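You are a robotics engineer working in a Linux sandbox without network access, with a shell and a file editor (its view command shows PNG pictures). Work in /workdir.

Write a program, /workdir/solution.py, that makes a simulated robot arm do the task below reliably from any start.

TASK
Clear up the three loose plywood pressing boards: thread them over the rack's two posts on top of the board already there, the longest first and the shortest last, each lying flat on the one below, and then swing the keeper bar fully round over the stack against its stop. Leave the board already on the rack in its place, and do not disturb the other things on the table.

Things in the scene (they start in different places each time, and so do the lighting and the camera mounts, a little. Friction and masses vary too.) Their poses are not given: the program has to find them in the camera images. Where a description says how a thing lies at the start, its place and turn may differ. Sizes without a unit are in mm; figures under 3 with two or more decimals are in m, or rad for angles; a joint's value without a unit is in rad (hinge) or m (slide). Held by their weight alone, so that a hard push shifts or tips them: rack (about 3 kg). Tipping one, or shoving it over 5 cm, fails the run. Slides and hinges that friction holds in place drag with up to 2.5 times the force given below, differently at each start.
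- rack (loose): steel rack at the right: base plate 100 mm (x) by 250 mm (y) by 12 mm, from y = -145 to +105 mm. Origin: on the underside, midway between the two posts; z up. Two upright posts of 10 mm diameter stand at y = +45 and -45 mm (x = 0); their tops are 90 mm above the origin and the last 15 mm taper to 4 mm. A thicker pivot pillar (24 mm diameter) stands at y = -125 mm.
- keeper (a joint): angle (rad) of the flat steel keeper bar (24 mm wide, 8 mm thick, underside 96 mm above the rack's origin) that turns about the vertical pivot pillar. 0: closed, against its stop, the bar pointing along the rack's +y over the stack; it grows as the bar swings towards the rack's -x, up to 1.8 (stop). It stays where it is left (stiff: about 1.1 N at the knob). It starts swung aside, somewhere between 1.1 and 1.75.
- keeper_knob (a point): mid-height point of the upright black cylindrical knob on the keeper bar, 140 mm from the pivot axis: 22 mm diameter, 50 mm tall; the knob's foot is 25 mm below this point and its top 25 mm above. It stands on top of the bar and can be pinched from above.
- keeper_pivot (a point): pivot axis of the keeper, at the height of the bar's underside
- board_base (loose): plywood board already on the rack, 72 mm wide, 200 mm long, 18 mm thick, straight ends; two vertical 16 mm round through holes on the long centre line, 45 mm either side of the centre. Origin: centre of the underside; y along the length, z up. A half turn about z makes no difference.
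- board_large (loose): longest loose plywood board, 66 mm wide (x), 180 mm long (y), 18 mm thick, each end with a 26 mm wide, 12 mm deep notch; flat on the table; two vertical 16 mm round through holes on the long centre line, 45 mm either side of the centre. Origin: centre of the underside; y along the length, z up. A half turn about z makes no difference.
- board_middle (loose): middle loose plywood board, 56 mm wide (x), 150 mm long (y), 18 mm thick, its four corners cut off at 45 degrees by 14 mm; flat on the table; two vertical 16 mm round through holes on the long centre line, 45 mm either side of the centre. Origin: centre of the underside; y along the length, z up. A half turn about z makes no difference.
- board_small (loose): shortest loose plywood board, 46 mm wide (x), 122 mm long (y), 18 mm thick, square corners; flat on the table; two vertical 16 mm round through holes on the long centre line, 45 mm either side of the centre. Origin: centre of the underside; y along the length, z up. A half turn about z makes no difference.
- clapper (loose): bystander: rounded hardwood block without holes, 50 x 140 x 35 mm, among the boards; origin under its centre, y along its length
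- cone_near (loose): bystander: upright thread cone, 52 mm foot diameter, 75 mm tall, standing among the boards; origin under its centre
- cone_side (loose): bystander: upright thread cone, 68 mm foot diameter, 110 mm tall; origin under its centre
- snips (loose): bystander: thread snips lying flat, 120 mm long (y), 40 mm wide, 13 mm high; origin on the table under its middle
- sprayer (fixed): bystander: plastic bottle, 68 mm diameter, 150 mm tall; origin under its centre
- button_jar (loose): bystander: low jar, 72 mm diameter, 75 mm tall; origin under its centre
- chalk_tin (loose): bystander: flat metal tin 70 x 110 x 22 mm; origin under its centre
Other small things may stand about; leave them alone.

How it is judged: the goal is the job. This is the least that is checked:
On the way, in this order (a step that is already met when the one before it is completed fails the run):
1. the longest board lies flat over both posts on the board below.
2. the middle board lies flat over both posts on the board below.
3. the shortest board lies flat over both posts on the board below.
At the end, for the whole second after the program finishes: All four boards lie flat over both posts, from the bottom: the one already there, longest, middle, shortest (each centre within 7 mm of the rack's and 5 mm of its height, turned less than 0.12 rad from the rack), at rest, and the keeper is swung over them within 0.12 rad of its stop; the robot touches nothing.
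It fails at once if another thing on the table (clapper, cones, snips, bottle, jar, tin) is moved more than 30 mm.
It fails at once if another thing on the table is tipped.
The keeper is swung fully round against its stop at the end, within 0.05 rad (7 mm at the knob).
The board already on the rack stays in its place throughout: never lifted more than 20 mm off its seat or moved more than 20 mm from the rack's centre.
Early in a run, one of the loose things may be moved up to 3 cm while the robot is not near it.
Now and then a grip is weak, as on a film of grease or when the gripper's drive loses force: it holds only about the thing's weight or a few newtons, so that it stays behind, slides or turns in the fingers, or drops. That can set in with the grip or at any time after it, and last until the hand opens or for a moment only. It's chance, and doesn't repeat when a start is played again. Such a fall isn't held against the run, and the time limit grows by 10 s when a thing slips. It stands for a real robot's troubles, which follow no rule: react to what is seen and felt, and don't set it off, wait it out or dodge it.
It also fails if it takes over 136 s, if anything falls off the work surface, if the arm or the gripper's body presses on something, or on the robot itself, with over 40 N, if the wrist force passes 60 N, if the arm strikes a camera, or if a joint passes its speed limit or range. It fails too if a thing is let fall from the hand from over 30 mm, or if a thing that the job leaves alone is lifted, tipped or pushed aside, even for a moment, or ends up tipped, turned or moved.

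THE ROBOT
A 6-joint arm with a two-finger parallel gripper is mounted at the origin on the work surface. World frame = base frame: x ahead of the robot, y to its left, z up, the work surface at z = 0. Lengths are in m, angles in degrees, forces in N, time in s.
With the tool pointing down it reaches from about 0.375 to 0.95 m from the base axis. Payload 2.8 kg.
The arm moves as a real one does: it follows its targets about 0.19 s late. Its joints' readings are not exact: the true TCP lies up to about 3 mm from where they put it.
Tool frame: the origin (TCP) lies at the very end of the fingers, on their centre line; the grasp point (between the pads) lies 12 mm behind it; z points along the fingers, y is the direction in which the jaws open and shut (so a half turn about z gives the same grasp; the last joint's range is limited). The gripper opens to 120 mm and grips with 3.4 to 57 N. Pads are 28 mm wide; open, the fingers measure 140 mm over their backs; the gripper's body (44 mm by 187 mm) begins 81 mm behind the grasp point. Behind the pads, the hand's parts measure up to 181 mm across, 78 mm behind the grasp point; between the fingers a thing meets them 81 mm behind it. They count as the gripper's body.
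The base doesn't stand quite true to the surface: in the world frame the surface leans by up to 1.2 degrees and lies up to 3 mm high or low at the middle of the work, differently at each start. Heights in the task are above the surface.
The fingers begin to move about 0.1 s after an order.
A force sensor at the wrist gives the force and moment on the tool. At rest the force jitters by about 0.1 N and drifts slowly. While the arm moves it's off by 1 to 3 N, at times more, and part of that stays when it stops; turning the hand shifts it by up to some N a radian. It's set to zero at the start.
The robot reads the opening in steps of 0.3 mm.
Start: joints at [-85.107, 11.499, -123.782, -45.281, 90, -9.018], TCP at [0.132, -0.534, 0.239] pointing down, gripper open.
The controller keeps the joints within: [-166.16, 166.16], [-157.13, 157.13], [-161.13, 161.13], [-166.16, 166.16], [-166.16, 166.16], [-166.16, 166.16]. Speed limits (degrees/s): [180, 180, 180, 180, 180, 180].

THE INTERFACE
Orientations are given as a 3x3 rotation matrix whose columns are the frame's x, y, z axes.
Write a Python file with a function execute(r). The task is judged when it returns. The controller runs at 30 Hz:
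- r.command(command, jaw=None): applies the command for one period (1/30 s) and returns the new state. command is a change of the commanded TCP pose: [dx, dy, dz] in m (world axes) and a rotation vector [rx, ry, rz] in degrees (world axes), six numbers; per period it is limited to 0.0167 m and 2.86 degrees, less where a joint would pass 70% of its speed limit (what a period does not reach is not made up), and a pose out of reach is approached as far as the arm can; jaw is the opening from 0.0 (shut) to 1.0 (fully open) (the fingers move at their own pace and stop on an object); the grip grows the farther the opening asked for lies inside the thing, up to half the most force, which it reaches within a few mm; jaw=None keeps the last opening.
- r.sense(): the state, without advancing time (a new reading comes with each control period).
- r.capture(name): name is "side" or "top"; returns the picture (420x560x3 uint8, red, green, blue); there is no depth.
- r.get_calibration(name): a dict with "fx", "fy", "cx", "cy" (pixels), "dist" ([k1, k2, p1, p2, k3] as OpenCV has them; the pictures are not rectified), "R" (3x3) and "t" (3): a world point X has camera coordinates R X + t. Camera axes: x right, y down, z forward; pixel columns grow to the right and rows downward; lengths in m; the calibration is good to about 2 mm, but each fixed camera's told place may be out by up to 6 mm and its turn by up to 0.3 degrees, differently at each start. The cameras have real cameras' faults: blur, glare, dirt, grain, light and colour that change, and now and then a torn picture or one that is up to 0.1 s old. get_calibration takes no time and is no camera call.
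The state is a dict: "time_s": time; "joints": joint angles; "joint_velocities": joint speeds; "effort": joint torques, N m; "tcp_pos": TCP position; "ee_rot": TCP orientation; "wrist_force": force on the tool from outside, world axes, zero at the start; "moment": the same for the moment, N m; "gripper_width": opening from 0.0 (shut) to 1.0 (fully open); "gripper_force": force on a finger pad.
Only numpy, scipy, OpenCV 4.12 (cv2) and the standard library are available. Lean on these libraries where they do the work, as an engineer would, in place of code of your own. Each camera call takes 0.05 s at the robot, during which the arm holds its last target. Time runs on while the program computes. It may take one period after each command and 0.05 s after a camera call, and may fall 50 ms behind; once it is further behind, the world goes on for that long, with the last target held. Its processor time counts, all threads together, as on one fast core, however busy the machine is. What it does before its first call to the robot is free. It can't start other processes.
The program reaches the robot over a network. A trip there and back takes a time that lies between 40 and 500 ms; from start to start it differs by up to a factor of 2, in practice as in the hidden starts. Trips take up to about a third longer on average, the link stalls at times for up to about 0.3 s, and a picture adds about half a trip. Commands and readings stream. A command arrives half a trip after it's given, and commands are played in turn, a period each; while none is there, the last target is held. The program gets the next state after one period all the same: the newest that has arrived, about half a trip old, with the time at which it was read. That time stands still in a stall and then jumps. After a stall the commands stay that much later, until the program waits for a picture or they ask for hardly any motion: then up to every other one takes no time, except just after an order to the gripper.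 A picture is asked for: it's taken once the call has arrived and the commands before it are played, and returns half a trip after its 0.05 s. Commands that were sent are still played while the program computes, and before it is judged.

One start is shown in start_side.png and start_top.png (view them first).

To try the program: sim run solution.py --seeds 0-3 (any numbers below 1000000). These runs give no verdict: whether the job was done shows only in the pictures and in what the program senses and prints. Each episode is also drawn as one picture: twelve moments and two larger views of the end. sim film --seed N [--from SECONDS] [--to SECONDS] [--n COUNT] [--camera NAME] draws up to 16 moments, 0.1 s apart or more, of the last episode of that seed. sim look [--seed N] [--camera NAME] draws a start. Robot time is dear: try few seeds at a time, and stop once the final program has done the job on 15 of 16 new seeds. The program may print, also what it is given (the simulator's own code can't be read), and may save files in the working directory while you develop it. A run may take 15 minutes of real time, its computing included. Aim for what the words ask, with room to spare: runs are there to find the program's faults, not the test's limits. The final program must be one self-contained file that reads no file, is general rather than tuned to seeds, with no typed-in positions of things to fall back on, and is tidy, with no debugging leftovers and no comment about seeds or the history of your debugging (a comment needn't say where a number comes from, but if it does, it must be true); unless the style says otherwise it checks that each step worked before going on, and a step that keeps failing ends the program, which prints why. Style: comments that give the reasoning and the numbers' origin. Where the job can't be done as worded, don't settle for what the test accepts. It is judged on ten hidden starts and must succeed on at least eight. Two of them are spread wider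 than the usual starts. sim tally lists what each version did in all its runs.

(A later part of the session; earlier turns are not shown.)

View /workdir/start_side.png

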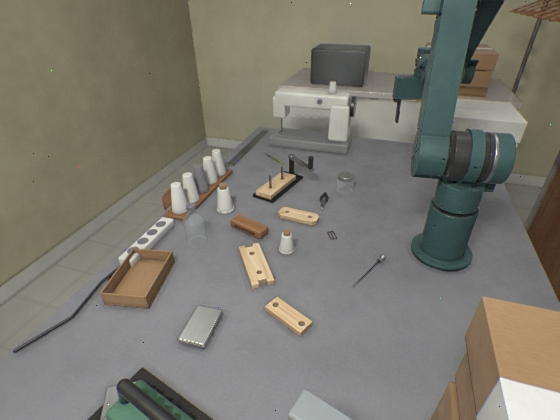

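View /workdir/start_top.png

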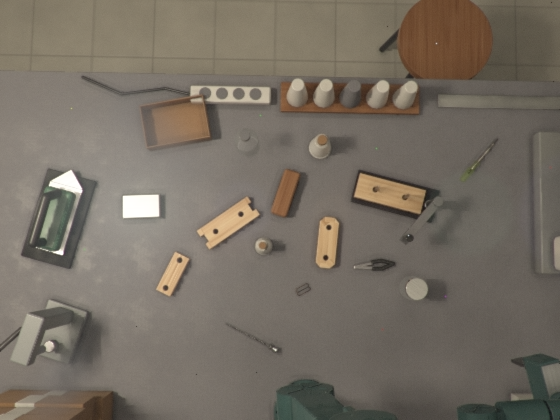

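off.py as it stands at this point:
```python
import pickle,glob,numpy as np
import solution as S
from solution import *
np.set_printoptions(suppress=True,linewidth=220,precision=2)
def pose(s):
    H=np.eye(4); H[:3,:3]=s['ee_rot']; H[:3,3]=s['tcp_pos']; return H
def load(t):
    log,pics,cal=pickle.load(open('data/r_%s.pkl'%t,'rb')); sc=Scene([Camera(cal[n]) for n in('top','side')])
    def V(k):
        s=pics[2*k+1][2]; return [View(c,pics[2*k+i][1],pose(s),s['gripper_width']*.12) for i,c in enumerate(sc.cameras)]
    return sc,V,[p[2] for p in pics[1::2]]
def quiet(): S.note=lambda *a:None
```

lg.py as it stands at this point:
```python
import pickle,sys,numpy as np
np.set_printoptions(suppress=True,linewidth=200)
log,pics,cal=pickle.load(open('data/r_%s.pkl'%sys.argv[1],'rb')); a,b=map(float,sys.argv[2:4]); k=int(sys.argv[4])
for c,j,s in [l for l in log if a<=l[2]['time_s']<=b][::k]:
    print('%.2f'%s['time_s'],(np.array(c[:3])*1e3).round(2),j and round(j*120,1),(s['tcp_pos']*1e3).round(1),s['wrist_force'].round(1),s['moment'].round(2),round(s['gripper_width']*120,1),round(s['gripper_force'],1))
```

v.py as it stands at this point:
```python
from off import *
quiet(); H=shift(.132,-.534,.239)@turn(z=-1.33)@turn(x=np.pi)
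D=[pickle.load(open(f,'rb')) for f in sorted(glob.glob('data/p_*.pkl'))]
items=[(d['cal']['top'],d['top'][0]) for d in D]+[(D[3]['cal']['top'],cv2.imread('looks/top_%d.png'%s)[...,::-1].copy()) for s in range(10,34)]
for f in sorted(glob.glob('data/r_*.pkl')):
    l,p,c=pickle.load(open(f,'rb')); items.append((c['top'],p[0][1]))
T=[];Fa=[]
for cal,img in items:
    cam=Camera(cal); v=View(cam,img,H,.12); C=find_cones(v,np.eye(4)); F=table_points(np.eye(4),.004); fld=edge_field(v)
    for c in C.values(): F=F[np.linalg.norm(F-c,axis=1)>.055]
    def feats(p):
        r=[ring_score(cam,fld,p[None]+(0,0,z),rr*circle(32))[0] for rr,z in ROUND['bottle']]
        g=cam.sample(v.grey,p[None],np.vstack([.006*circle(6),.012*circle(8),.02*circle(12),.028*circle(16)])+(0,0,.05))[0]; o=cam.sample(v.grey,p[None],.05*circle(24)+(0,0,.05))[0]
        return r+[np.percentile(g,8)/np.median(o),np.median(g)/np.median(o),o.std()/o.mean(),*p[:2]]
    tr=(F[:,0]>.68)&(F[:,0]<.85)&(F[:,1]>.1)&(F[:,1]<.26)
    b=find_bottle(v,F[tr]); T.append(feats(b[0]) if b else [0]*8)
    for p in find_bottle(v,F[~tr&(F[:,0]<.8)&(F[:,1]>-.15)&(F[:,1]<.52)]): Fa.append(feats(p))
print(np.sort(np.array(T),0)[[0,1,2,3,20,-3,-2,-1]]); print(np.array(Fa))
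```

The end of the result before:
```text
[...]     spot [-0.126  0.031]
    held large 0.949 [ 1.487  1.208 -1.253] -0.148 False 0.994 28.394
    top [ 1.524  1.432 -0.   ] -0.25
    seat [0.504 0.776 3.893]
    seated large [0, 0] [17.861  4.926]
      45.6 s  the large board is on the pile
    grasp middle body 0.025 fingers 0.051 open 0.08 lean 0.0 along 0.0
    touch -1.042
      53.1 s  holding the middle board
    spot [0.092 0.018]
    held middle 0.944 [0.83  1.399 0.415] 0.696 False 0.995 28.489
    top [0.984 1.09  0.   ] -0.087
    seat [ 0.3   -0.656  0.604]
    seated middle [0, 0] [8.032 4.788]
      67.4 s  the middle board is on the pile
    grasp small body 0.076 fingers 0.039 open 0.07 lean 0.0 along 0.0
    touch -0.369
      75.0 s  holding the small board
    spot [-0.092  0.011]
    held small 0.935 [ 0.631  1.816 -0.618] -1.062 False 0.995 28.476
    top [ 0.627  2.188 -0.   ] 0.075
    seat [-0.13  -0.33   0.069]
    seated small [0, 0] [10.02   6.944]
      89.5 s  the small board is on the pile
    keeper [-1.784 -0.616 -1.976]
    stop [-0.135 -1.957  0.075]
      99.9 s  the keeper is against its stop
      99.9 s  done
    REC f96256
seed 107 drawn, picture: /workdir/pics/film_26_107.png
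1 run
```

```bash
cd /workdir; grep "cal \|mark\|wrist" devb.txt | cut -c1-260; cat > v.py <<'E'
from off import *
note0=S.note; S.note=lambda *a: note0(*a) if a[0] in('wrist',) else None
sc,V,St=load('38464b'); O=[]
for k,s in enumerate(St):
    print(k,round(s['time_s'],1),s['tcp_pos'],s['joints'].round(),end=' ')
    if k: find_wrist(V(k)[0],pose(s))
    else: print()
sc.survey(V(0)); print(sc.boards['middle'])
for k,at in((0,(.311,.383,0)),(6,(.311,.383,0)),(7,St[7]['tcp_pos'])):
    u=sc.top.pixel(at); O.append(cv2.resize(cv2.getRectSubPix(np.clip(V(k)[0].rgb[...,::-1],0,255).astype(np.uint8),(100,100),(float(u[0]),float(u[1]))),None,fx=5,fy=5,interpolation=2))
cv2.imwrite('t.png',np.hstack(O))
E
python3 v.py; python3 lg.py 38464b 48.5 54 5; sim film --seed 103 --from 49.5 --to 54 --n 12 --camera side
```

View /workdir/t.png

```text
  peaks (forces smoothed over 0.04 s; joint_speed as a share of its limit): {'wrist_N': 20.35, 'joint_speed': 0.42}
    mark base 0.989 [-0.032 -0.034]
    mark base 0.993 [-4.635 -1.887]
    mark large 0.982 [0.019 0.005]
    mark large 0.987 [-5.741 -4.373]
    mark middle 0.985 [0.028 0.019]
    mark middle 0.984 [-5.708 -4.954]
    mark small 0.993 [-0.036 -0.062]
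    mark small 0.988 [-5.574 -6.357]
    cal [ 1.32  -1.448 -1.648 -1.513 -1.242 -0.611 -0.224  0.406  0.688  1.515  1.245  0.227  0.195  5.286 -4.974] res [0.4 0.4 0.3 0.3 0.1 0.2 0.3 0.4]
    mark large 0.974 [ 0.076 -0.03 ]
    mark large 0.989 [-0.362 -0.47 ]
    wrist [-4.5  4.   0. ] 9.255 6.59
    cal [ 2.263 -0.434 -1.794  0.995 -3.662  0.047  0.447  1.313  0.344  3.961 -0.007  0.742 -0.481  3.181 -6.096] res [0.5 0.5 0.3 0.2 0.3 0.3 0.2 0.2 0.4 0.3 0.7]
    cal [ 2.402 -0.391 -1.813  0.979 -3.62   0.072 -0.106  1.207  0.324  3.792  0.553  0.063 -2.513  3.974 -6.585] res [0.5 0.5 0.3 0.2 0.3 0.3 0.1 0.2 0.4 0.3 0.7]
    cal [ 2.127 -1.215 -1.733  1.065 -4.189  1.155 -0.149  1.027  0.518  2.917  0.55  -0.007 -2.546  4.466 -6.049] res [0.5 0.5 0.3 0.3 0.3 0.3 0.2 0.2 0.5 0.4 1.1 0.7 0.1]
    mark middle 0.967 [0.017 0.007]
    mark middle 0.981 [-0.463  0.155]
    cal [ 2.241 -1.137 -1.872  1.036 -4.15   0.761  0.279  1.363  0.655  2.728  1.218 -0.3   -2.837  3.276 -7.777] res [0.5 0.6 0.3 0.2 0.1 0.1 0.1 0.1 0.4 0.4 1.1 0.8 0.2 0.2 0.2]
    mark middle 0.992 [0.    0.032]
    mark middle 0.977 [-0.643  0.344]
    cal [ 2.241 -1.137 -2.016  1.033 -4.175  0.809  0.413  1.492  0.767  2.777  1.288 -0.449 -2.806  3.326 -9.023] res [0.5 0.6 0.2 0.2 0.  0.  0.1 0.1 0.4 0.4 1.1 0.8 0.2 0.2 0.1 0.3 0.4]
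    mark small 0.987 [-0.006 -0.041]
    mark small 0.983 [ 0.056 -0.048]
    cal [ 2.267 -1.18  -1.972  1.078 -4.152  0.774  0.513  1.34   0.709  2.81   1.372 -0.555 -2.916  2.881 -8.135] res [0.5 0.7 0.2 0.2 0.  0.  0.2 0.2 0.4 0.4 1.1 0.8 0.3 0.2 0.1 0.3 0.4 0.1 0.1]
    cal [ 2.054 -1.392 -0.4    0.795 -4.694  0.976  0.578  1.724  2.059  3.181  1.68  -0.557 -2.89   2.684 -8.137] res [0.6 0.7 0.2 0.2 0.  0.  0.2 0.2 0.4 0.4 1.3 0.9 0.8 0.2 0.1 0.3 0.4 0.2 0.3 1.4 1. ]
0 1.6 [ 0.13 -0.53  0.23] [ -85.   12. -124.  -45.   90.   -9.] 
1 6.2 [ 0.41 -0.07  0.18] [ -22.    4. -148.  -63.   90.   41.] wrist [ 1. 13.  0.] 9.803 5.361
2 10.0 [0.49 0.17 0.18] [   9.   16. -132.  -59.   90.   71.] wrist [-1.  7.  0.] 9.248 6.475
3 21.8 [ 0.45 -0.07  0.18] [ -20.   10. -142.  -63.   90.   57.] wrist [ 0. 14.  0.] 10.882 6.026
4 27.6 [ 0.49 -0.37  0.17] [ -45.   26. -117.  -53.   90.   33.] wrist [ 0.5 15.   0. ] 8.264 4.403
5 31.4 [0.4  0.1  0.18] [   2.    6. -148.  -64.   90.  -54.] wrist [1.5 7.  0. ] 11.265 6.631
6 42.9 [0.18 0.37 0.17] [  52.    6. -148.  -64.   90.   -4.] wrist [4.5 4.  0. ] 8.617 7.542
7 55.8 [ 0.69 -0.11  0.18] [ -16.   33. -103.  -46.   90.   61.] wrist [-2.5 12.5  0. ] 8.391 6.12
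8 57.7 [ 0.69 -0.11  0.18] [ -16.   33. -103.  -46.   90.   61.] wrist [-3.  12.5  0. ] 8.32 6.172
9 70.0 [0.64 0.16 0.18] [   6.   29. -110.  -50.   90.  121.] wrist [-2.  8.  0.] 7.701 5.446
10 83.0 [ 0.69 -0.11  0.18] [ -16.   33. -102.  -46.   90.   61.] wrist [-1.5 12.5  0. ] 8.261 5.957
11 94.9 [ 0.46 -0.34  0.18] [ -45.   22. -123.  -56.   90.  123.] wrist [ 2.  15.5  0. ] 9.042 5.193
12 108.3 [ 0.62 -0.32  0.18] [ -35.   33. -102.  -46.   90.   43.] wrist [-1.5 16.   0. ] 7.858 4.469
[[-0.83 -0.56 -0.    0.31]
 [ 0.56 -0.83 -0.01  0.39]
 [-0.   -0.01  1.    0.  ]
 [ 0.    0.    0.    1.  ]]
48.50 [ 0.    0.   -0.32] 80.0 [312.6 383.1  -3.5] [-0.1 -0.2  0.1] [-0.    0.01  0.01] 80.0 0.0
48.64 [ 0.    0.   -0.03] 80.0 [312.6 383.1  -4. ] [-2.1 -0.9  4.3] [-0.32  0.28 -0.08] 80.0 2.1
48.79 [-0.01 -0.    0.4 ] 80.0 [312.6 383.1  -4.1] [-3.3 -1.6  7. ] [-0.52  0.45 -0.14] 80.0 3.3
48.98 [-0.01 -0.    0.4 ] 80.0 [312.6 383.1  -4.1] [-4.  -2.   8.6] [-0.65  0.56 -0.17] 80.0 4.1
49.17 [0. 0. 0.] 78.0 [312.7 383.1  -4.3] [-7.5 -4.3 16.7] [-1.22  1.11 -0.26] 80.0 8.3
49.31 [0. 0. 0.] 68.0 [312.7 383.1  -4.3] [-7.7 -4.4 16.5] [-1.23  1.11 -0.25] 80.0 8.0
49.48 [0. 0. 0.] 58.0 [312.7 383.1  -4.2] [-5.3 -3.1  7.8] [-0.84  0.79 -0.23] 80.0 3.7
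49.67 [0. 0. 0.] 52.0 [313.5 383.9  -2. ] [-0.7 -0.2 -0.4] [0.   0.02 0.  ] 80.0 0.0
49.78 [0. 0. 0.] 52.0 [314.  384.4  -0.5] [-0.7 -0.2 -0.2] [-0.01  0.03 -0.  ] 75.7 0.0
49.98 [0. 0. 0.] 52.0 [313.5 383.9   0.1] [0.1 0.1 0.3] [-0.    0.03 -0.  ] 64.5 0.0
50.16 [0. 0. 0.] 52.0 [313.  383.4   0.1] [-0.2  0.1  0.1] [ 0.03 -0.03  0.01] 55.8 28.5
50.33 [0.   0.   1.05] 52.0 [312.8 383.2   0.1] [-0.1  0.1  0.4] [ 0.05 -0.06  0.01] 55.8 28.5
50.49 [0.   0.   4.09] 52.0 [312.7 383.1   0.1] [-0.2  0.3  0.6] [ 0.07 -0.07  0.01] 55.8 28.5
50.65 [0.   0.   6.99] 52.0 [312.7 383.1   0.1] [-0.   0.2  0.6] [ 0.06 -0.09  0.01] 55.8 28.5
50.80 [0.   0.   9.54] 52.0 [312.6 383.    0.1] [-0.2  0.4  0.7] [ 0.08 -0.09  0.01] 55.8 28.5
51.00 [0.   0.   9.99] 52.0 [311.7 382.3   3.5] [ 0.1  0.4 -0.8] [-0.    0.02  0.01] 55.8 28.5
51.15 [0.   0.   3.56] 52.0 [311.8 382.4  16.8] [ 0.4  0.  -1.6] [0.   0.02 0.01] 55.8 28.5
51.44 [ 0.66 -0.45  0.02] 52.0 [311.9 382.4  75.2] [ 0.7 -1.3 -1. ] [0.   0.02 0.01] 55.8 28.5
51.61 [ 4.72 -3.44  0.15] 52.0 [310.1 381.  122.6] [ 0.9  1.6 -0.2] [0.01 0.02 0.01] 55.8 28.5
51.73 [ 7.29 -6.08  0.25] 52.0 [309.4 380.4 153. ] [1.6 1.1 1.4] [ 0.02 -0.    0.01] 55.8 28.5
51.94 [ 7.04 -6.58  0.25] 52.0 [308.9 380.  171.8] [-0.7  0.3 -0.9] [0.   0.03 0.02] 55.8 28.5
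52.12 [ 6.95 -7.03  0.25] 52.0 [316.3 377.5 174.3] [-1.6  0.9 -0. ] [0.08 0.1  0.02] 55.8 28.5
52.28 [ 6.98 -7.51  0.25] 52.0 [340.4 360.6 176.4] [ 0.2 -0.5 -3.3] [0.05 0.05 0.02] 55.8 28.5
52.43 [ 7.08 -8.1   0.25] 52.0 [371.  336.2 179.4] [-0.8  0.6  0.4] [0.02 0.03 0.01] 55.8 28.5
52.60 [ 7.17 -8.83  0.25] 52.0 [406.3 304.5 182. ] [ 0.2  1.3 -1.7] [0.02 0.01 0.01] 55.8 28.5
52.77 [ 7.14 -9.74  0.25] 52.0 [442.8 267.9 183.3] [0.2 0.8 0.9] [ 0.01  0.02 -0.  ] 55.8 28.5
52.94 [  6.9  -10.8    0.25] 52.0 [477.8 230.6 184.5] [ 2.7 -0.9 -0.1] [0.02 0.01 0.01] 55.8 28.5
53.11 [  6.35 -11.95   0.25] 52.0 [513.1 190.3 185.7] [ 2.1  0.  -0.8] [-0.01 -0.02 -0.  ] 55.8 28.5
53.27 [  4.99 -11.98   0.23] 52.0 [542.9 153.5 186.5] [-0.5 -1.2  1. ] [0.03 0.03 0.01] 55.8 28.5
53.45 [ 1.76 -5.25  0.09] 52.0 [581.  102.9 187.8] [-0.3  2.7 -2.4] [ 0.03 -0.01 -0.  ] 55.8 28.5
53.61 [-0.01 -0.03 -0.09] 52.0 [613.8  52.9 188.8] [-2.2  2.   0.8] [ 0.04 -0.01 -0.  ] 55.8 28.5
53.77 [-0.15 -0.5  -1.24] 52.0 [646.   -5.4 189.9] [-0.5 -0.9 -0.6] [ 0.   -0.03 -0.  ] 55.8 28.5
53.95 [-0.12 -0.42 -1.05] 52.0 [672.1 -65.5 190.7] [ 0.2 -0.8  0.3] [-0.09 -0.06 -0.02] 55.8 28.5
picture: /workdir/pics/part_1_103.png
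```

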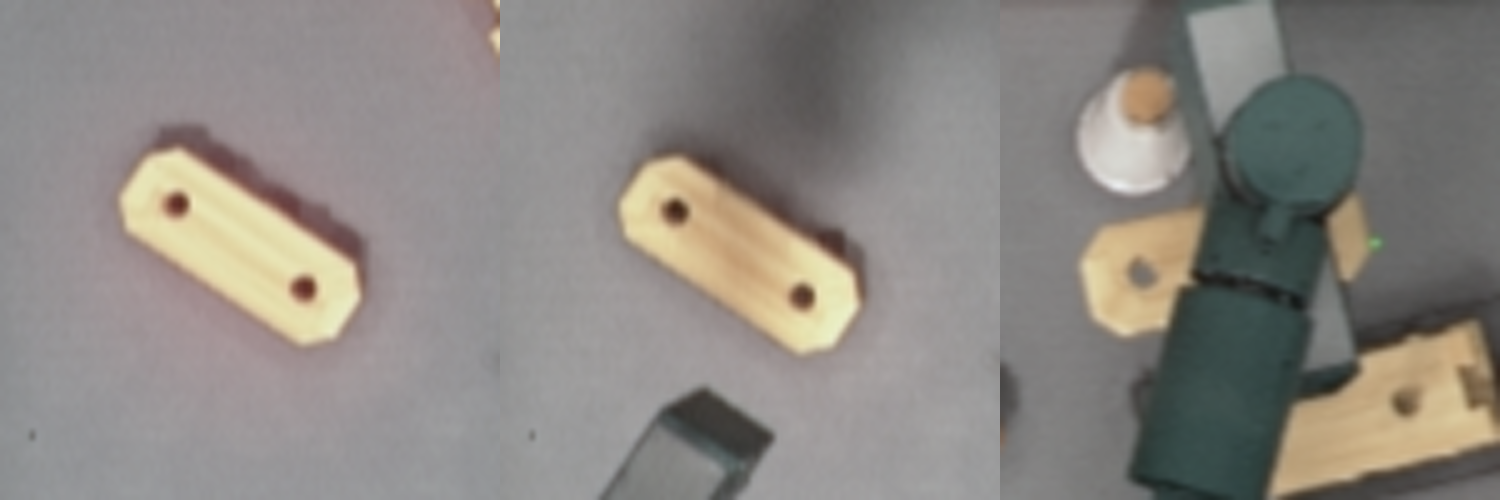

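```bash
cd /workdir; cat > v.py <<'E'
from off import *
quiet(); O=[];Sc=[]; rr=np.arange(.024,.0361,.001)
for f in sorted(glob.glob('data/r_*.pkl')):
    sc,V,St=load(f[7:13])
    for k in (2,3,5):
        if k>=len(St): continue
        H=pose(St[k]); top=V(k)[0]; cap=apply(H,(0,0,-CAP)); ring=circle(48)@H[:3,:3].T; ring=ring[ring[:,:2]@cap[:2]>-.8*np.linalg.norm(cap[:2])]
        C=cap+grid(span(.018,.001),span(.018,.001),(0,)); s=[];b=[]
        for r in rr:
            i,o=(sc.top.sample(top.rgb,C,(r+d)*ring) for d in(-.0015,.0015)); x=np.sqrt(np.abs(i-o).sum(2)).mean(1); s.append(x.max()); b.append(C[x.argmax()])
        Sc.append(np.array(s)/max(s)); c=b[np.argmax(s)]
        im=sc.top.sample(top.rgb,c+grid(-span(.05,.0005),(0,),(0,)),grid((0,),-span(.05,.0005),(0,))); im=np.clip(im[...,::-1]*110/im.mean(),0,255).astype(np.uint8).copy()
        cv2.putText(im,'%.0f y%.2f'%(rr[np.argmax(s)]*1e3,cap[1]),(2,14),0,.5,(0,255,255))
        for p in circle(16): cv2.circle(im,(int(100.5+p[0]*60),int(100.5+p[1]*60)),1,(0,0,255),-1)
        O.append(im)
print(rr*1e3,np.mean(Sc,0)); cv2.imwrite('t.png',np.vstack([np.hstack(O[k:k+9]) for k in range(0,36,9)]))
E
python3 v.py
```

View /workdir/t.png

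```text
[24. 25. 26. 27. 28. 29. 30. 31. 32. 33. 34. 35. 36.] [0.72 0.76 0.81 0.86 0.9  0.91 0.95 0.98 0.91 0.84 0.78 0.76 0.74]
```

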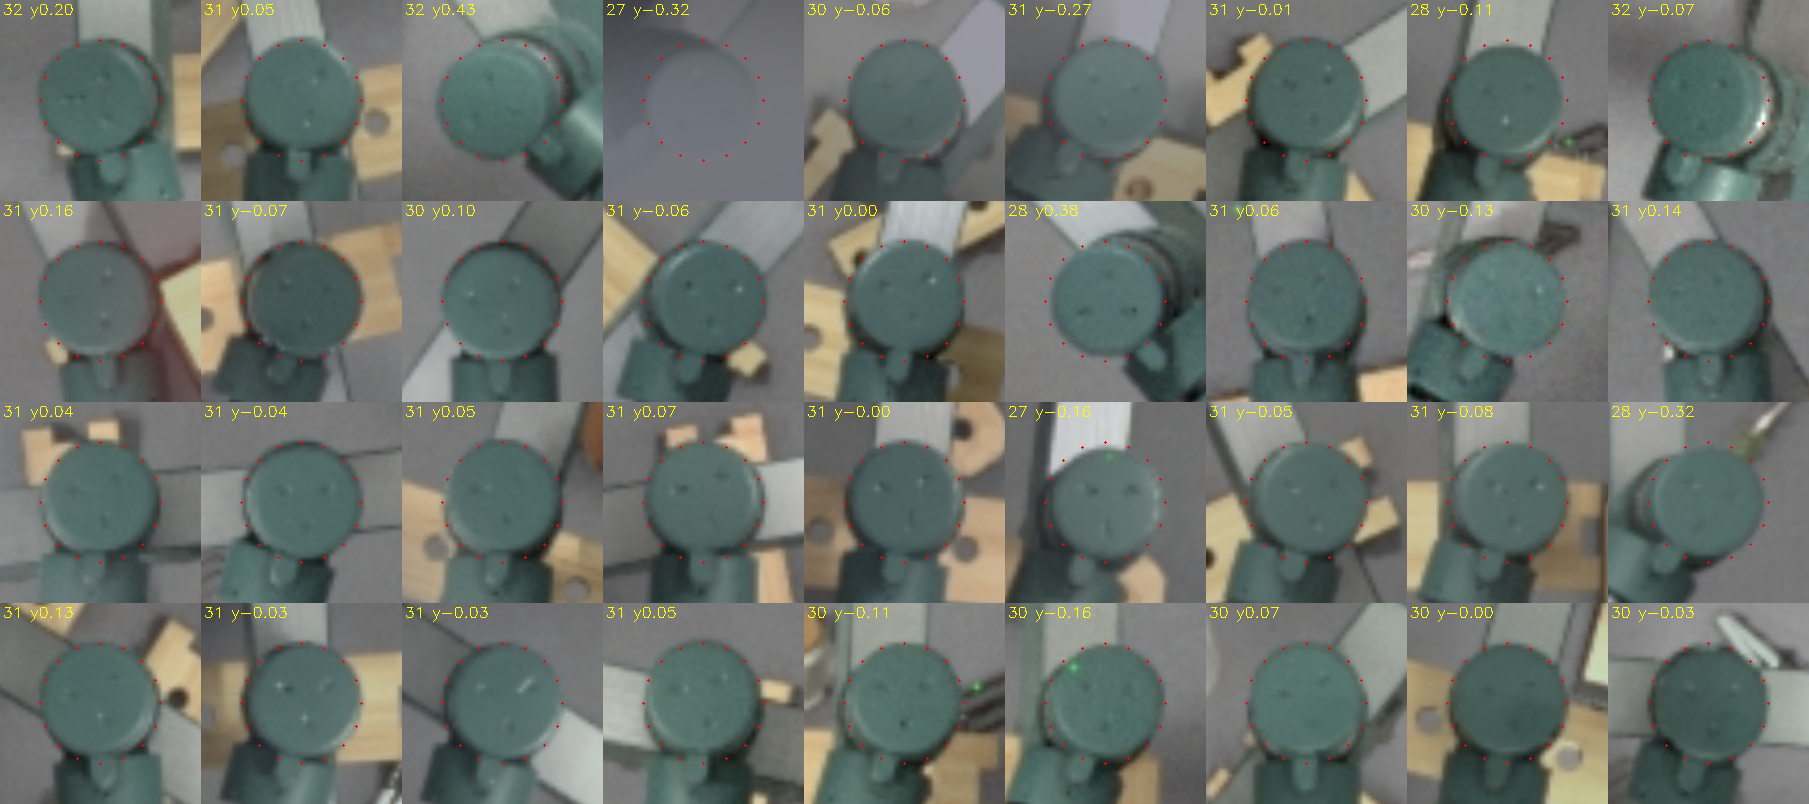

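```bash
cd /workdir; cat > v.py <<'E'
from off import *
quiet(); D=[]
for f in sorted(glob.glob('data/r_*.pkl')):
    sc,V,St=load(f[7:13])
    if len(St)>4: D.append((sc.top,[(pose(s),V(k)[0].rgb) for k,s in enumerate(St) if k and abs(s['tcp_pos'][1])<.42]))
def det(cam,H,rgb,rings):
    cap=apply(H,(0,0,-.28)); ring=circle(48)@H[:3,:3].T; ring=ring[ring[:,:2]@cap[:2]>-.8*np.linalg.norm(cap[:2])]
    C=cap+grid(span(.02,.001),span(.02,.001),(0,)); x=0
    for r,dz in rings:
        i,o=(cam.sample(rgb,C+dz*H[:3,2],(r+d)*ring) for d in(-.0015,.0015)); x=x+np.sqrt(np.abs(i-o).sum(2)).mean(1)
    b=C[x.argmax()]; return cam.pixel(b),x.max()/x[np.linalg.norm(C-b,axis=1)>.008].max()
for rings in([(.03,0)],[(.031,0)],[(.0275,0),(.031,.004)],[(.0275,0),(.031,.008)],[(.028,0),(.031,.004),(.031,.012)]):
    for c,_ in D: c.correct(np.zeros(6))
    obs=[(i,c,H,*det(c,H,rgb,rings)) for i,(c,L) in enumerate(D) for H,rgb in L]; n=len(obs); obs=[o for o in obs if o[4]>1.1]
    def res(x):
        for i,(c,_) in enumerate(D): c.correct(x[1+6*i:7+6*i])
        return np.r_[np.ravel([(c.pixel(apply(H,(0,0,-.28-x[0])))-px)*2.1 for i,c,H,px,_ in obs]),x[1:]/np.tile([.0026]*3+[.0035]*3,len(D))]
    o=least_squares(res,np.zeros(1+6*len(D)),loss='soft_l1',x_scale=.003,max_nfev=8); r=res(o.x)[:2*len(obs)].reshape(-1,2)
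    print(rings,n,len(obs),'dh',o.x[0]*1e3,r.std(0),np.abs(r).max(0),'mean cam dz',o.x[6::6].mean()*1e3)
E
OMP_NUM_THREADS=1 python3 v.py
```

```text
[(0.03, 0)] 146 134 dh -10.616831026406224 [1.62 1.02] [6.97 3.95] mean cam dz 2.069303054844923
[(0.031, 0)] 146 130 dh -16.500154659783757 [1.14 0.89] [3.42 2.7 ] mean cam dz 0.8959221289426801
[(0.0275, 0), (0.031, 0.004)] 146 136 dh -4.032693980360408 [1.37 0.96] [4.93 2.97] mean cam dz 1.9942484744767257
[(0.0275, 0), (0.031, 0.008)] 146 143 dh -0.779175527779067 [1.27 0.87] [3.87 2.43] mean cam dz 1.035183020511748
[(0.028, 0), (0.031, 0.004), (0.031, 0.012)] 146 140 dh -3.131293787747063 [1.33 0.85] [7.58 2.72] mean cam dz 1.2250079432179437
```

```bash
cd /workdir && wc -l solution.py && sed -n 1,480p solution.py
```

```bash
cd /workdir && sed -n 480,960p solution.py
```

```bash
cd /workdir && sed -n 960,1500p solution.py
```

```text
1533 solution.py
"""Thread three pressing boards over the rack's posts and close the keeper.

The cameras' told poses can put a point over 10 mm wrong, while a post has 3 mm
of play in its hole. So the cameras are calibrated against the arm as the job
goes on, and each board is measured in the hand, close to the rack, in the same
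pictures as the rack itself: what error remains is then common to both.

Lengths are in m and angles in rad. A pose is a 4x4 matrix in the world frame.
"""
import itertools

import cv2
import numpy as np
from scipy.optimize import least_squares
from scipy.spatial.transform import Rotation

# Sizes from the task's description.
ORDER = ("large", "middle", "small")
SIZE = {"base": (0.072, 0.200), "large": (0.066, 0.180),
        "middle": (0.056, 0.150), "small": (0.046, 0.122)}
THICK = 0.018
HOLE_Y, HOLE_R = 0.045, 0.008
PLATE = 0.012
POST_TOP, TAPER = 0.090, 0.015
PIVOT_Y, KEEPER_ARM, KEEPER_OPEN = -0.125, 0.140, 1.8
KEEPER_START = 1.0  # it starts at 1.1 or more
KNOB_R, KNOB_FOOT, KNOB_TOP = 0.011, 0.104, 0.154
JAW_MAX, PAD_HALF, FINGER = 0.120, 0.014, 0.010
BODY_HALF, BODY_START = (0.022, 0.0935), 0.090
REACH = (0.375, 0.95)
RATE = 30

TRIES = 5
USUAL_WOOD = 70  # yellow minus blue on well exposed plywood, of 255
# Scores that a true match passes with room to spare: a board's correlation, the
# share of contrast that its fit explains (usually over 0.95), the knob's score.
GOOD_MATCH, GOOD_FIT, SURE_FIT, GOOD_KNOB = 0.8, 0.75, 0.9, 1.0

# Outlines of the tall bystanders as (radius, height) circles, foot first. Feet
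# and heights are the task's; the other figures are read off the pictures.
ROUND = {"cone_side": ((0.034, 0.003), (0.020, 0.097), (0.013, 0.110)),
         "cone_near": ((0.026, 0.003), (0.015, 0.065), (0.010, 0.075)),
         "bottle": ((0.034, 0.003), (0.034, 0.090), (0.014, 0.150))}

# The parts of the arm that hide things, as distances behind the TCP, read off
# the pictures: the gripper body's end, the wrist's axis and its round end cap.
BODY_END, WRIST_AXIS, CAP, CAP_R = 0.178, 0.228, 0.280, 0.030
# The arm's plane passes this far beside the TCP (start pose: the first joint at
# -85.1 degrees, the TCP at -76.1 degrees and 0.55 m from the axis).
ARM_OFFSET = 0.086


def note(*a):
    print(*[np.round(x, 3) if isinstance(x, (float, np.ndarray, np.floating)) else x for x in a])


class Failure(Exception):
    """The job cannot go on."""


class Setback(Exception):
    """One try at a step went wrong; it is worth looking and trying again."""


class Unseen(Setback):
    """The pictures did not show what was needed."""


# ---------------------------------------------------------------- geometry

def shift(x=0.0, y=0.0, z=0.0):
    pose = np.eye(4)
    pose[:3, 3] = x, y, z
    return pose


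def turn(x=0.0, y=0.0, z=0.0):
    pose = np.eye(4)
    pose[:3, :3] = cv2.Rodrigues(np.array([x, y, z], float))[0]
    return pose


def apply(pose, points):
    return np.asarray(points, float) @ pose[:3, :3].T + pose[:3, 3]


def grid(*axes):
    return np.stack(np.meshgrid(*axes, indexing="ij"), -1).reshape(-1, len(axes))


def span(half, step):
    """Values a step apart, symmetric about zero, out to about +-half."""
    count = round(half / step)
    return step * np.arange(-count, count + 1)


def circle(count):
    angle = np.linspace(0, 2 * np.pi, count, endpoint=False)
    return np.column_stack([np.cos(angle), np.sin(angle), np.zeros(count)])


def wrap(angle):
    return (angle + np.pi) % (2 * np.pi) - np.pi


def yaw_of(pose):
    return np.arctan2(pose[1, 0], pose[0, 0])


def centre_of(board):
    return apply(board, (0, 0, THICK / 2))


def distance(a, b):
    return np.linalg.norm(a[:3, 3] - b[:3, 3])


def box_points(half_x, half_y, low, high):
    return grid((-half_x, half_x), (-half_y, half_y), (low, high))


def board_corners(name, pose, margin=0.0):
    width, length = SIZE[name]
    return apply(pose, box_points(width / 2 + margin, length / 2 + margin, 0, THICK))


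def outline(name, x, y):
    """Signed distance from a board's outline and holes, negative in the wood."""
    width, length = SIZE[name]
    x, y = np.abs(x), np.abs(y)
    d = np.maximum(x - width / 2, y - length / 2)
    if name == "large":
        d = np.maximum(d, np.minimum(0.013 - x, y - (length / 2 - 0.012)))
    if name == "middle":
        d = np.maximum(d, (x + y - (width / 2 + length / 2 - 0.014)) * 0.5 ** 0.5)
    return np.maximum(d, HOLE_R - np.sqrt(x * x + (y - HOLE_Y) ** 2))


def arm_azimuth(position):
    """The first joint's angle when the wrist is above this position."""
    radius = np.hypot(*position[:2])
    return np.arctan2(position[1], position[0]) - np.arcsin(ARM_OFFSET / radius)


def robot_parts(hand, opening):
    """Convex point sets that enclose, with a margin, what the robot hides."""
    wrist = apply(hand, (0, 0, -WRIST_AXIS))
    azimuth = arm_azimuth(wrist)
    arm = shift(*wrist) @ turn(z=azimuth)
    parts = [apply(hand, box_points(0.027, 0.099, -BODY_END, -BODY_START + 0.005)),
             apply(hand, np.vstack([(CAP_R + 0.005) * circle(12) - (0, 0, z)
                                    for z in (BODY_END, CAP + 0.003)])),
             apply(arm, grid((-0.26, 0), (-0.033, 0.033), (-0.03, 0.03))),
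             apply(arm, np.vstack([grid((-0.26, -0.16), (-0.13, 0.04), (-0.05, 0.05)),
                                   grid((-0.45, -0.33), (-0.13, 0.04), (0.3,))]))]
    finger = box_points(PAD_HALF + 0.003, FINGER / 2 + 0.003, -BODY_START, 0.002)
    return parts + [apply(hand, finger + (0, side * (opening + FINGER) / 2, 0))
                    for side in (-1, 1)]


# ---------------------------------------------------------------- pictures

class Camera:
    """A pinhole camera (the pictures are undistorted) with a correctable pose."""

    def __init__(self, told):
        self.K = np.array([[told["fx"], 0, told["cx"]], [0, told["fy"], told["cy"]], [0, 0, 1]])
        self.dist = np.array(told["dist"], float)
        self.told_R = np.array(told["R"], float)
        self.told_centre = -self.told_R.T @ np.array(told["t"], float)
        self.shape = (420, 560)
        self.correct(np.zeros(6))

    def correct(self, error):
        self.M = self.K @ self.told_R @ turn(*error[:3])[:3, :3]
        self.centre = self.told_centre + error[3:]

    def pixel(self, points):
        h = (np.asarray(points) - self.centre) @ self.M.T
        return h[..., :2] / h[..., 2:]

    def ray(self, u, v):
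        return np.stack([u, v, np.ones_like(u)], -1) @ np.linalg.inv(self.M).T

    def sample(self, image, centres, offsets):
        """Image values at every centre (rows) plus every offset (columns)."""
        a = ((np.asarray(centres) - self.centre) @ self.M.T).astype(np.float32)
        b = (np.asarray(offsets) @ self.M.T).astype(np.float32)
        u, v, w = (a[:, i, None] + b[:, i] for i in range(3))
        return cv2.remap(image, u / w, v / w, cv2.INTER_LINEAR, borderMode=cv2.BORDER_REPLICATE)

    def mask(self, parts, grow=0):
        """The pixels that convex point sets cover, grown by some pixels."""
        mask = np.zeros(self.shape, np.uint8)
        for points in parts:
            hull = cv2.convexHull(np.round(16 * self.pixel(points)).astype(np.int32))
            cv2.fillConvexPoly(mask, hull, 1, shift=4)
        return dilate(mask, grow)


def dilate(mask, pixels):
    disc = cv2.getStructuringElement(cv2.MORPH_ELLIPSE, (2 * pixels + 1,) * 2)
    return cv2.dilate(mask.astype(np.uint8), disc) > 0


def reachable_grid(step):
    """Table points within reach in the half plane ahead of the robot."""
    xy = grid(np.arange(0.2, REACH[1], step), span(0.6, step))
    radius = np.hypot(*xy.T)
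    return xy[(radius > REACH[0] - 0.05) & (radius < REACH[1])]


class View:
    """One picture, white-balanced on the grey table.

    wood is yellow minus blue: about zero on the table, in shadows and on steel
    alike, so that a board's edge in it is not displaced by the board's shadow.
    """

    def __init__(self, camera, picture, hand, opening):
        self.camera = camera
        rgb = cv2.undistort(picture, camera.K, camera.dist).astype(np.float32)
        xy = reachable_grid(0.02)
        table = camera.sample(rgb, np.column_stack([xy, 0 * xy[:, 0]]), np.zeros((1, 3)))[:, 0]
        # Clipped pixels say nothing about the table's tint; the darkest quarter has fewest.
        table = table[table.max(1) <= max(np.percentile(table.max(1), 25), 240)]
        tint = np.median((table + 1) / (table.mean(1, keepdims=True) + 1), axis=0)
        self.rgb = rgb / tint
        red, green, blue = cv2.split(self.rgb)
        self.orange = red - blue
        self.grey = (red + green + blue) / 3

        def warmth(red_share, green_share):
            """Mean of red and green that a colour with this much blue shows, once clipped."""
            return (np.minimum(red_share * blue, 255 / tint[0])
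                    + np.minimum(green_share * blue, 255 / tint[1])) / 2

        # Overexposure clips red and green first and so washes the colour out. What
        # is left is scaled back up; wood has 1.75 red and 1.47 green to one of blue.
        neutral = warmth(1, 1)
        left = np.where(blue > 130, warmth(1.75, 1.47) - neutral, USUAL_WOOD)
        gain = USUAL_WOOD / np.clip(left, 15, USUAL_WOOD)
        wood = ((red + green) / 2 - neutral) * np.clip((254 - rgb[..., 2]) / 6, 0, 1)
        self.wood = np.clip(wood * gain, np.minimum(wood, 0), np.maximum(wood, USUAL_WOOD))
        # Wood reads 50 to 100, the table within about 10 of zero.
        self.wooden = cv2.GaussianBlur(self.wood, (0, 0), 1.0) > 20
        # The arm's teal paint gives away the links that the model leaves out.
        teal = cv2.GaussianBlur(green - red - 0.18 * green, (0, 0), 1.5) > 3
        self.hidden = camera.mask(robot_parts(hand, opening), 1) | dilate(teal, 2)
        # Pure white may be wood or table.
        self.blind = self.hidden | (cv2.blur(rgb[..., 2], (3, 3)) > 251)


def standing_out(view):
    """The pixels much darker or brighter than the table around them."""
    # Flickering light lays bands along the rows; a median as wide as 180 mm finds the rest.
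    level = view.grey / (np.median(view.grey[:, 100:-100], axis=1, keepdims=True) + 1)
    ratio = 100 * level / np.maximum(cv2.medianBlur(cv2.convertScaleAbs(level, alpha=100), 61), 1)
    return ((ratio < 0.55) | (ratio > 1.5)) & ~view.hidden


def template(name, step):
    """Points in and around a board, at mid-thickness, and how wooden each is."""
    width, length = SIZE[name]
    xy = grid(span(width / 2 + 0.012, step), span(length / 2 + 0.012, step))
    value = np.clip(0.5 - outline(name, *xy.T) / 0.008, 0, 1)
    return np.column_stack([xy, np.full(len(xy), THICK / 2)]), value.astype(np.float32)


def correlate(view, ignore, name, positions, rotations, step):
    """Correlation of a board with a view, for every position and rotation."""
    points, value = template(name, step)
    image = np.where(ignore, np.float32(np.nan), view.wood)
    scores = []
    for rotation in rotations:
        seen = view.camera.sample(image, positions, points @ rotation.T)
        valid = np.isfinite(seen).astype(np.float32)
        seen = np.nan_to_num(seen, copy=False)
        count = valid.sum(1) + 1e-3
        mean_s, mean_t = seen.sum(1) / count, valid @ value / count
        both = seen @ value / count - mean_s * mean_t
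        var_s = np.einsum("ij,ij->i", seen, seen) / count - mean_s ** 2
        var_t = valid @ value ** 2 / count - mean_t ** 2
        # The floors keep bare table and nearly hidden boards from scoring.
        score = both / np.sqrt((np.maximum(var_s, 0) + 16) * np.maximum(var_t, 0.1))
        scores.append(score * np.minimum(1, count / len(value) / 0.25))
    return np.array(scores).T


def search_near(view, ignore, name, pose, reach, step, angles):
    """The best match within reach of a pose, in its own plane: (score, pose)."""
    positions = apply(pose, grid(span(reach, step), span(reach, step), (0,)))
    rotations = [(pose @ turn(z=angle))[:3, :3] for angle in angles]
    scores = correlate(view, ignore, name, positions, rotations, 0.005)
    i, j = np.unravel_index(scores.argmax(), scores.shape)
    best = shift(*positions[i])
    best[:3, :3] = rotations[j]
    return scores[i, j], best


def search_table(view, ignore, name, plane):
    """The best match anywhere on a plane: (score, pose)."""
    positions = table_points(plane, 0.007)
    solid = cv2.blur((view.wooden | view.hidden).astype(np.float32), (11, 11))
    solid[~view.wooden | ignore] = 0
    positions = positions[view.camera.sample(solid, positions, [(0, 0, THICK)])[:, 0] > 0.75]
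    found = [(0.0, plane)]
    if len(positions):
        rotations = [(plane @ turn(z=a))[:3, :3] for a in np.radians(np.arange(0, 180, 10))]
        scores = correlate(view, ignore, name, positions, rotations, 0.008)
        # The coarse pass cannot tell the boards from each other or the clapper.
        for _ in range(4):
            i, j = np.unravel_index(scores.argmax(), scores.shape)
            pose = shift(*positions[i])
            pose[:3, :3] = rotations[j]
            found.append(search_near(view, ignore, name, pose, 0.0075, 0.0025, span(0.09, 0.03)))
            scores[np.linalg.norm(positions - positions[i], axis=1) < 0.04] = -1
    return max(found, key=lambda item: item[0])


class Patch:
    """The pixels of a view around a pile of boards, and their rendering."""

    def __init__(self, view, ignore, names, pose):
        self.camera, self.names = view.camera, names
        corners = np.vstack([board_corners(name, pose @ shift(z=i * THICK))
                             for i, name in enumerate(names)])
        uv = self.camera.pixel(corners)
        limit = np.array(self.camera.shape[::-1])
        u0, v0 = np.clip(uv.min(0) - 7, 0, limit - 8).astype(int)
        u1, v1 = np.clip(uv.max(0) + 8, 8, limit).astype(int)
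        window = np.s_[v0:v1, u0:u1]
        v, u = np.mgrid[window].astype(float)
        self.rays = self.camera.ray(u, v).astype(np.float32)
        self.used = (self.camera.mask([corners], 5) & ~ignore)[window]
        self.seen = view.wood[window][self.used]
        self.ramps = [(c[self.used] - c.mean()) / 30 for c in (u, v)]
        # Slices through the thickness, about a pixel apart, make up the sides.
        self.slices = 2 + int(np.linalg.norm(uv[1] - uv[0]))

    def render(self, pose):
        """Blurred coverage by all wood, by long sides and by ends."""
        rays = self.rays @ pose[:3, :3].astype(np.float32)
        eye = ((self.camera.centre - pose[:3, 3]) @ pose[:3, :3]).astype(np.float32)
        slope_x, slope_y = rays[..., 0] / rays[..., 2], rays[..., 1] / rays[..., 2]
        layers = np.zeros(rays.shape, np.float32)
        for i, name in enumerate(self.names):
            whole = 0
            for z in np.linspace(i * THICK, (i + 1) * THICK, self.slices, dtype=np.float32):
                x, y = eye[0] + (z - eye[2]) * slope_x, eye[1] + (z - eye[2]) * slope_y
                d = outline(name, x, y)
                per_pixel = np.hypot(*np.gradient(d)) + 1e-6
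                top = np.clip(0.5 - d / per_pixel, 0, 1)
                whole = np.maximum(whole, top)
            long_side = np.abs(x) - SIZE[name][0] / 2 > np.abs(y) - SIZE[name][1] / 2
            layers *= (1 - whole)[..., None]
            layers += np.dstack([whole, (whole - top) * long_side, (whole - top) * ~long_side])
        # The cameras blur colour over about a pixel.
        return cv2.GaussianBlur(layers, (0, 0), 1.1)

    def explain(self, pose):
        """Fit the lighting at a pose: (terms, coefficients, weights, misfit).

        Besides smoothly varying brightness on the wood and behind it, two terms
        take up blur and bloom, which would otherwise pull on a half-seen board.
        """
        layers = self.render(pose)
        whole = np.ascontiguousarray(layers[..., 0])
        wood, long_side, end = layers[self.used].T
        u, v = self.ramps
        terms = np.column_stack([wood, long_side, end, np.ones_like(u),
                                 cv2.Laplacian(whole, -1)[self.used],
                                 np.hypot(*np.gradient(whole))[self.used], u, v,
                                 *(wood * ramp for ramp in (u, v, u * u, u * v, v * v))])
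        damping = np.diag([0.01, 1, 1, 0.01, 0.3] + 8 * [1])
        weights = np.ones_like(u)
        for _ in range(3):
            weighted = terms.T * weights
            gains = np.linalg.solve(weighted @ terms + damping, weighted @ self.seen)
            misfit = self.seen - terms @ gains
            noise = max(1.5 * np.median(np.abs(misfit)), 0.05 * abs(gains[0]), 1.0)
            weights = 1 / (1 + (misfit / (2.5 * noise)) ** 2)
        scale = np.sqrt(weights) / noise
        return terms, gains, scale, misfit, damping / noise ** 2


# How far a fit may stray from its start, for a board that lies flat or anyhow.
IN_PLANE = (0.01, 0.01, 0, 0, 0, 0.1)
ANY_WAY = (0.01, 0.01, 0.02, 0.2, 0.15, 0.1)


def fit(looks, names, start, spread, rounds=8):
    """Fit a pile of boards' silhouette to (view, pixels to ignore) pairs.

    spread is how far the pose may be from start: x, y, z and the turns about
    them, in the board's frame, zero where it is known. Returns the pose and the
    share of the wood's contrast that it explains in the worst view.
    """
    spread = np.array(spread, float)
    free = np.flatnonzero(spread)
    nudge = np.repeat([0.0005, 0.008], 3)

    def pose_at(delta):
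        return (start @ shift(*delta[:3]) @ shift(z=THICK / 2)
                @ turn(*delta[3:]) @ shift(z=-THICK / 2))

    delta, quality = np.zeros(6), []
    for _ in range(rounds):
        pose = pose_at(delta)
        normal = np.diag(spread[free] ** -2.0)
        pull, quality = -normal @ delta[free], []
        for view, ignore in looks:
            patch = Patch(view, ignore, names, pose)
            if patch.used.sum() < 120:
                continue
            terms, gains, scale, misfit, damping = patch.explain(pose)
            if terms[:, 0].sum() < 40:
                continue
            quality.append(1 - misfit.var() / (patch.seen.var() + 1) if gains[0] > 12 else 0.0)
            slopes = np.column_stack([
                (patch.render(pose_at(delta + nudge * np.eye(6)[k]))[patch.used] - terms[:, :3])
                @ gains[:3] / nudge[k] for k in free]) * scale[:, None]
            terms = terms * scale[:, None]
            cross = terms.T @ slopes
            reduced = slopes.T @ slopes - cross.T @ np.linalg.solve(terms.T @ terms + damping, cross)
            # Blur makes about ten neighbouring pixels share one error.
            normal += reduced / 10
            pull += slopes.T @ (misfit * scale) / 10
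        step = np.linalg.solve(normal, pull)
        size = np.abs(step / nudge[free]).max()
        delta[free] += step * min(1, 12 / (size + 1e-9))
        if size < 0.25:
            break
    return pose_at(delta), min(quality, default=0.0)


def edge_field(view):
    """Edge direction as (cos, sin) of twice its angle, faded where it is noise.

    Faint and strong edges count alike, as the bottle is nearly transparent.
    Slow changes of the lighting are taken out first.
    """
    grey = cv2.GaussianBlur(view.grey, (0, 0), 1.0)
    dx, dy = cv2.Sobel(grey, -1, 1, 0), cv2.Sobel(grey, -1, 0, 1)
    dx, dy = (d - cv2.blur(np.clip(d, -10, 10), (21, 21)) for d in (dx, dy))
    power = dx * dx + dy * dy
    field = np.dstack([dx * dx - dy * dy, 2 * dx * dy]) / (power + 2 * np.median(power))[..., None]
    field[view.hidden] = 0
    return field


def ring_score(camera, field, centres, ring):
    """How well edges follow points of a level circle, seen from above, at each centre."""
    normal = camera.pixel(centres[0] + ring) - camera.pixel(centres[0])
    twice = 2 * np.arctan2(normal[:, 1], normal[:, 0])
    seen = camera.sample(field, centres, ring)
    return (seen[..., 0] @ np.cos(twice) + seen[..., 1] @ np.sin(twice)) / len(ring)


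def peaks(score, positions, count, apart):
    """The best few positions that lie apart, each refined to a millimetre."""
    coarse = np.concatenate([score(part) for part in np.array_split(positions, 4)])
    fine = grid(span(0.004, 0.001), span(0.004, 0.001), (0,))
    found = []
    for _ in range(count):
        near = positions[coarse.argmax()] + fine
        scores = score(near)
        found.append((scores.max(), near[scores.argmax()]))
        coarse[np.linalg.norm(positions - found[-1][1], axis=1) < apart] = -np.inf
    return found


def table_points(plane, step):
    xy = reachable_grid(step)
    return apply(plane, np.column_stack([xy, 0 * xy[:, 0]]))


def cap_score(top, centres):
    """Unlike on wood, the colour of a cone's orange cap ends close by on all sides."""
    cap = top.camera.sample(top.orange, centres, 0.004 * circle(4)).mean(1)
```

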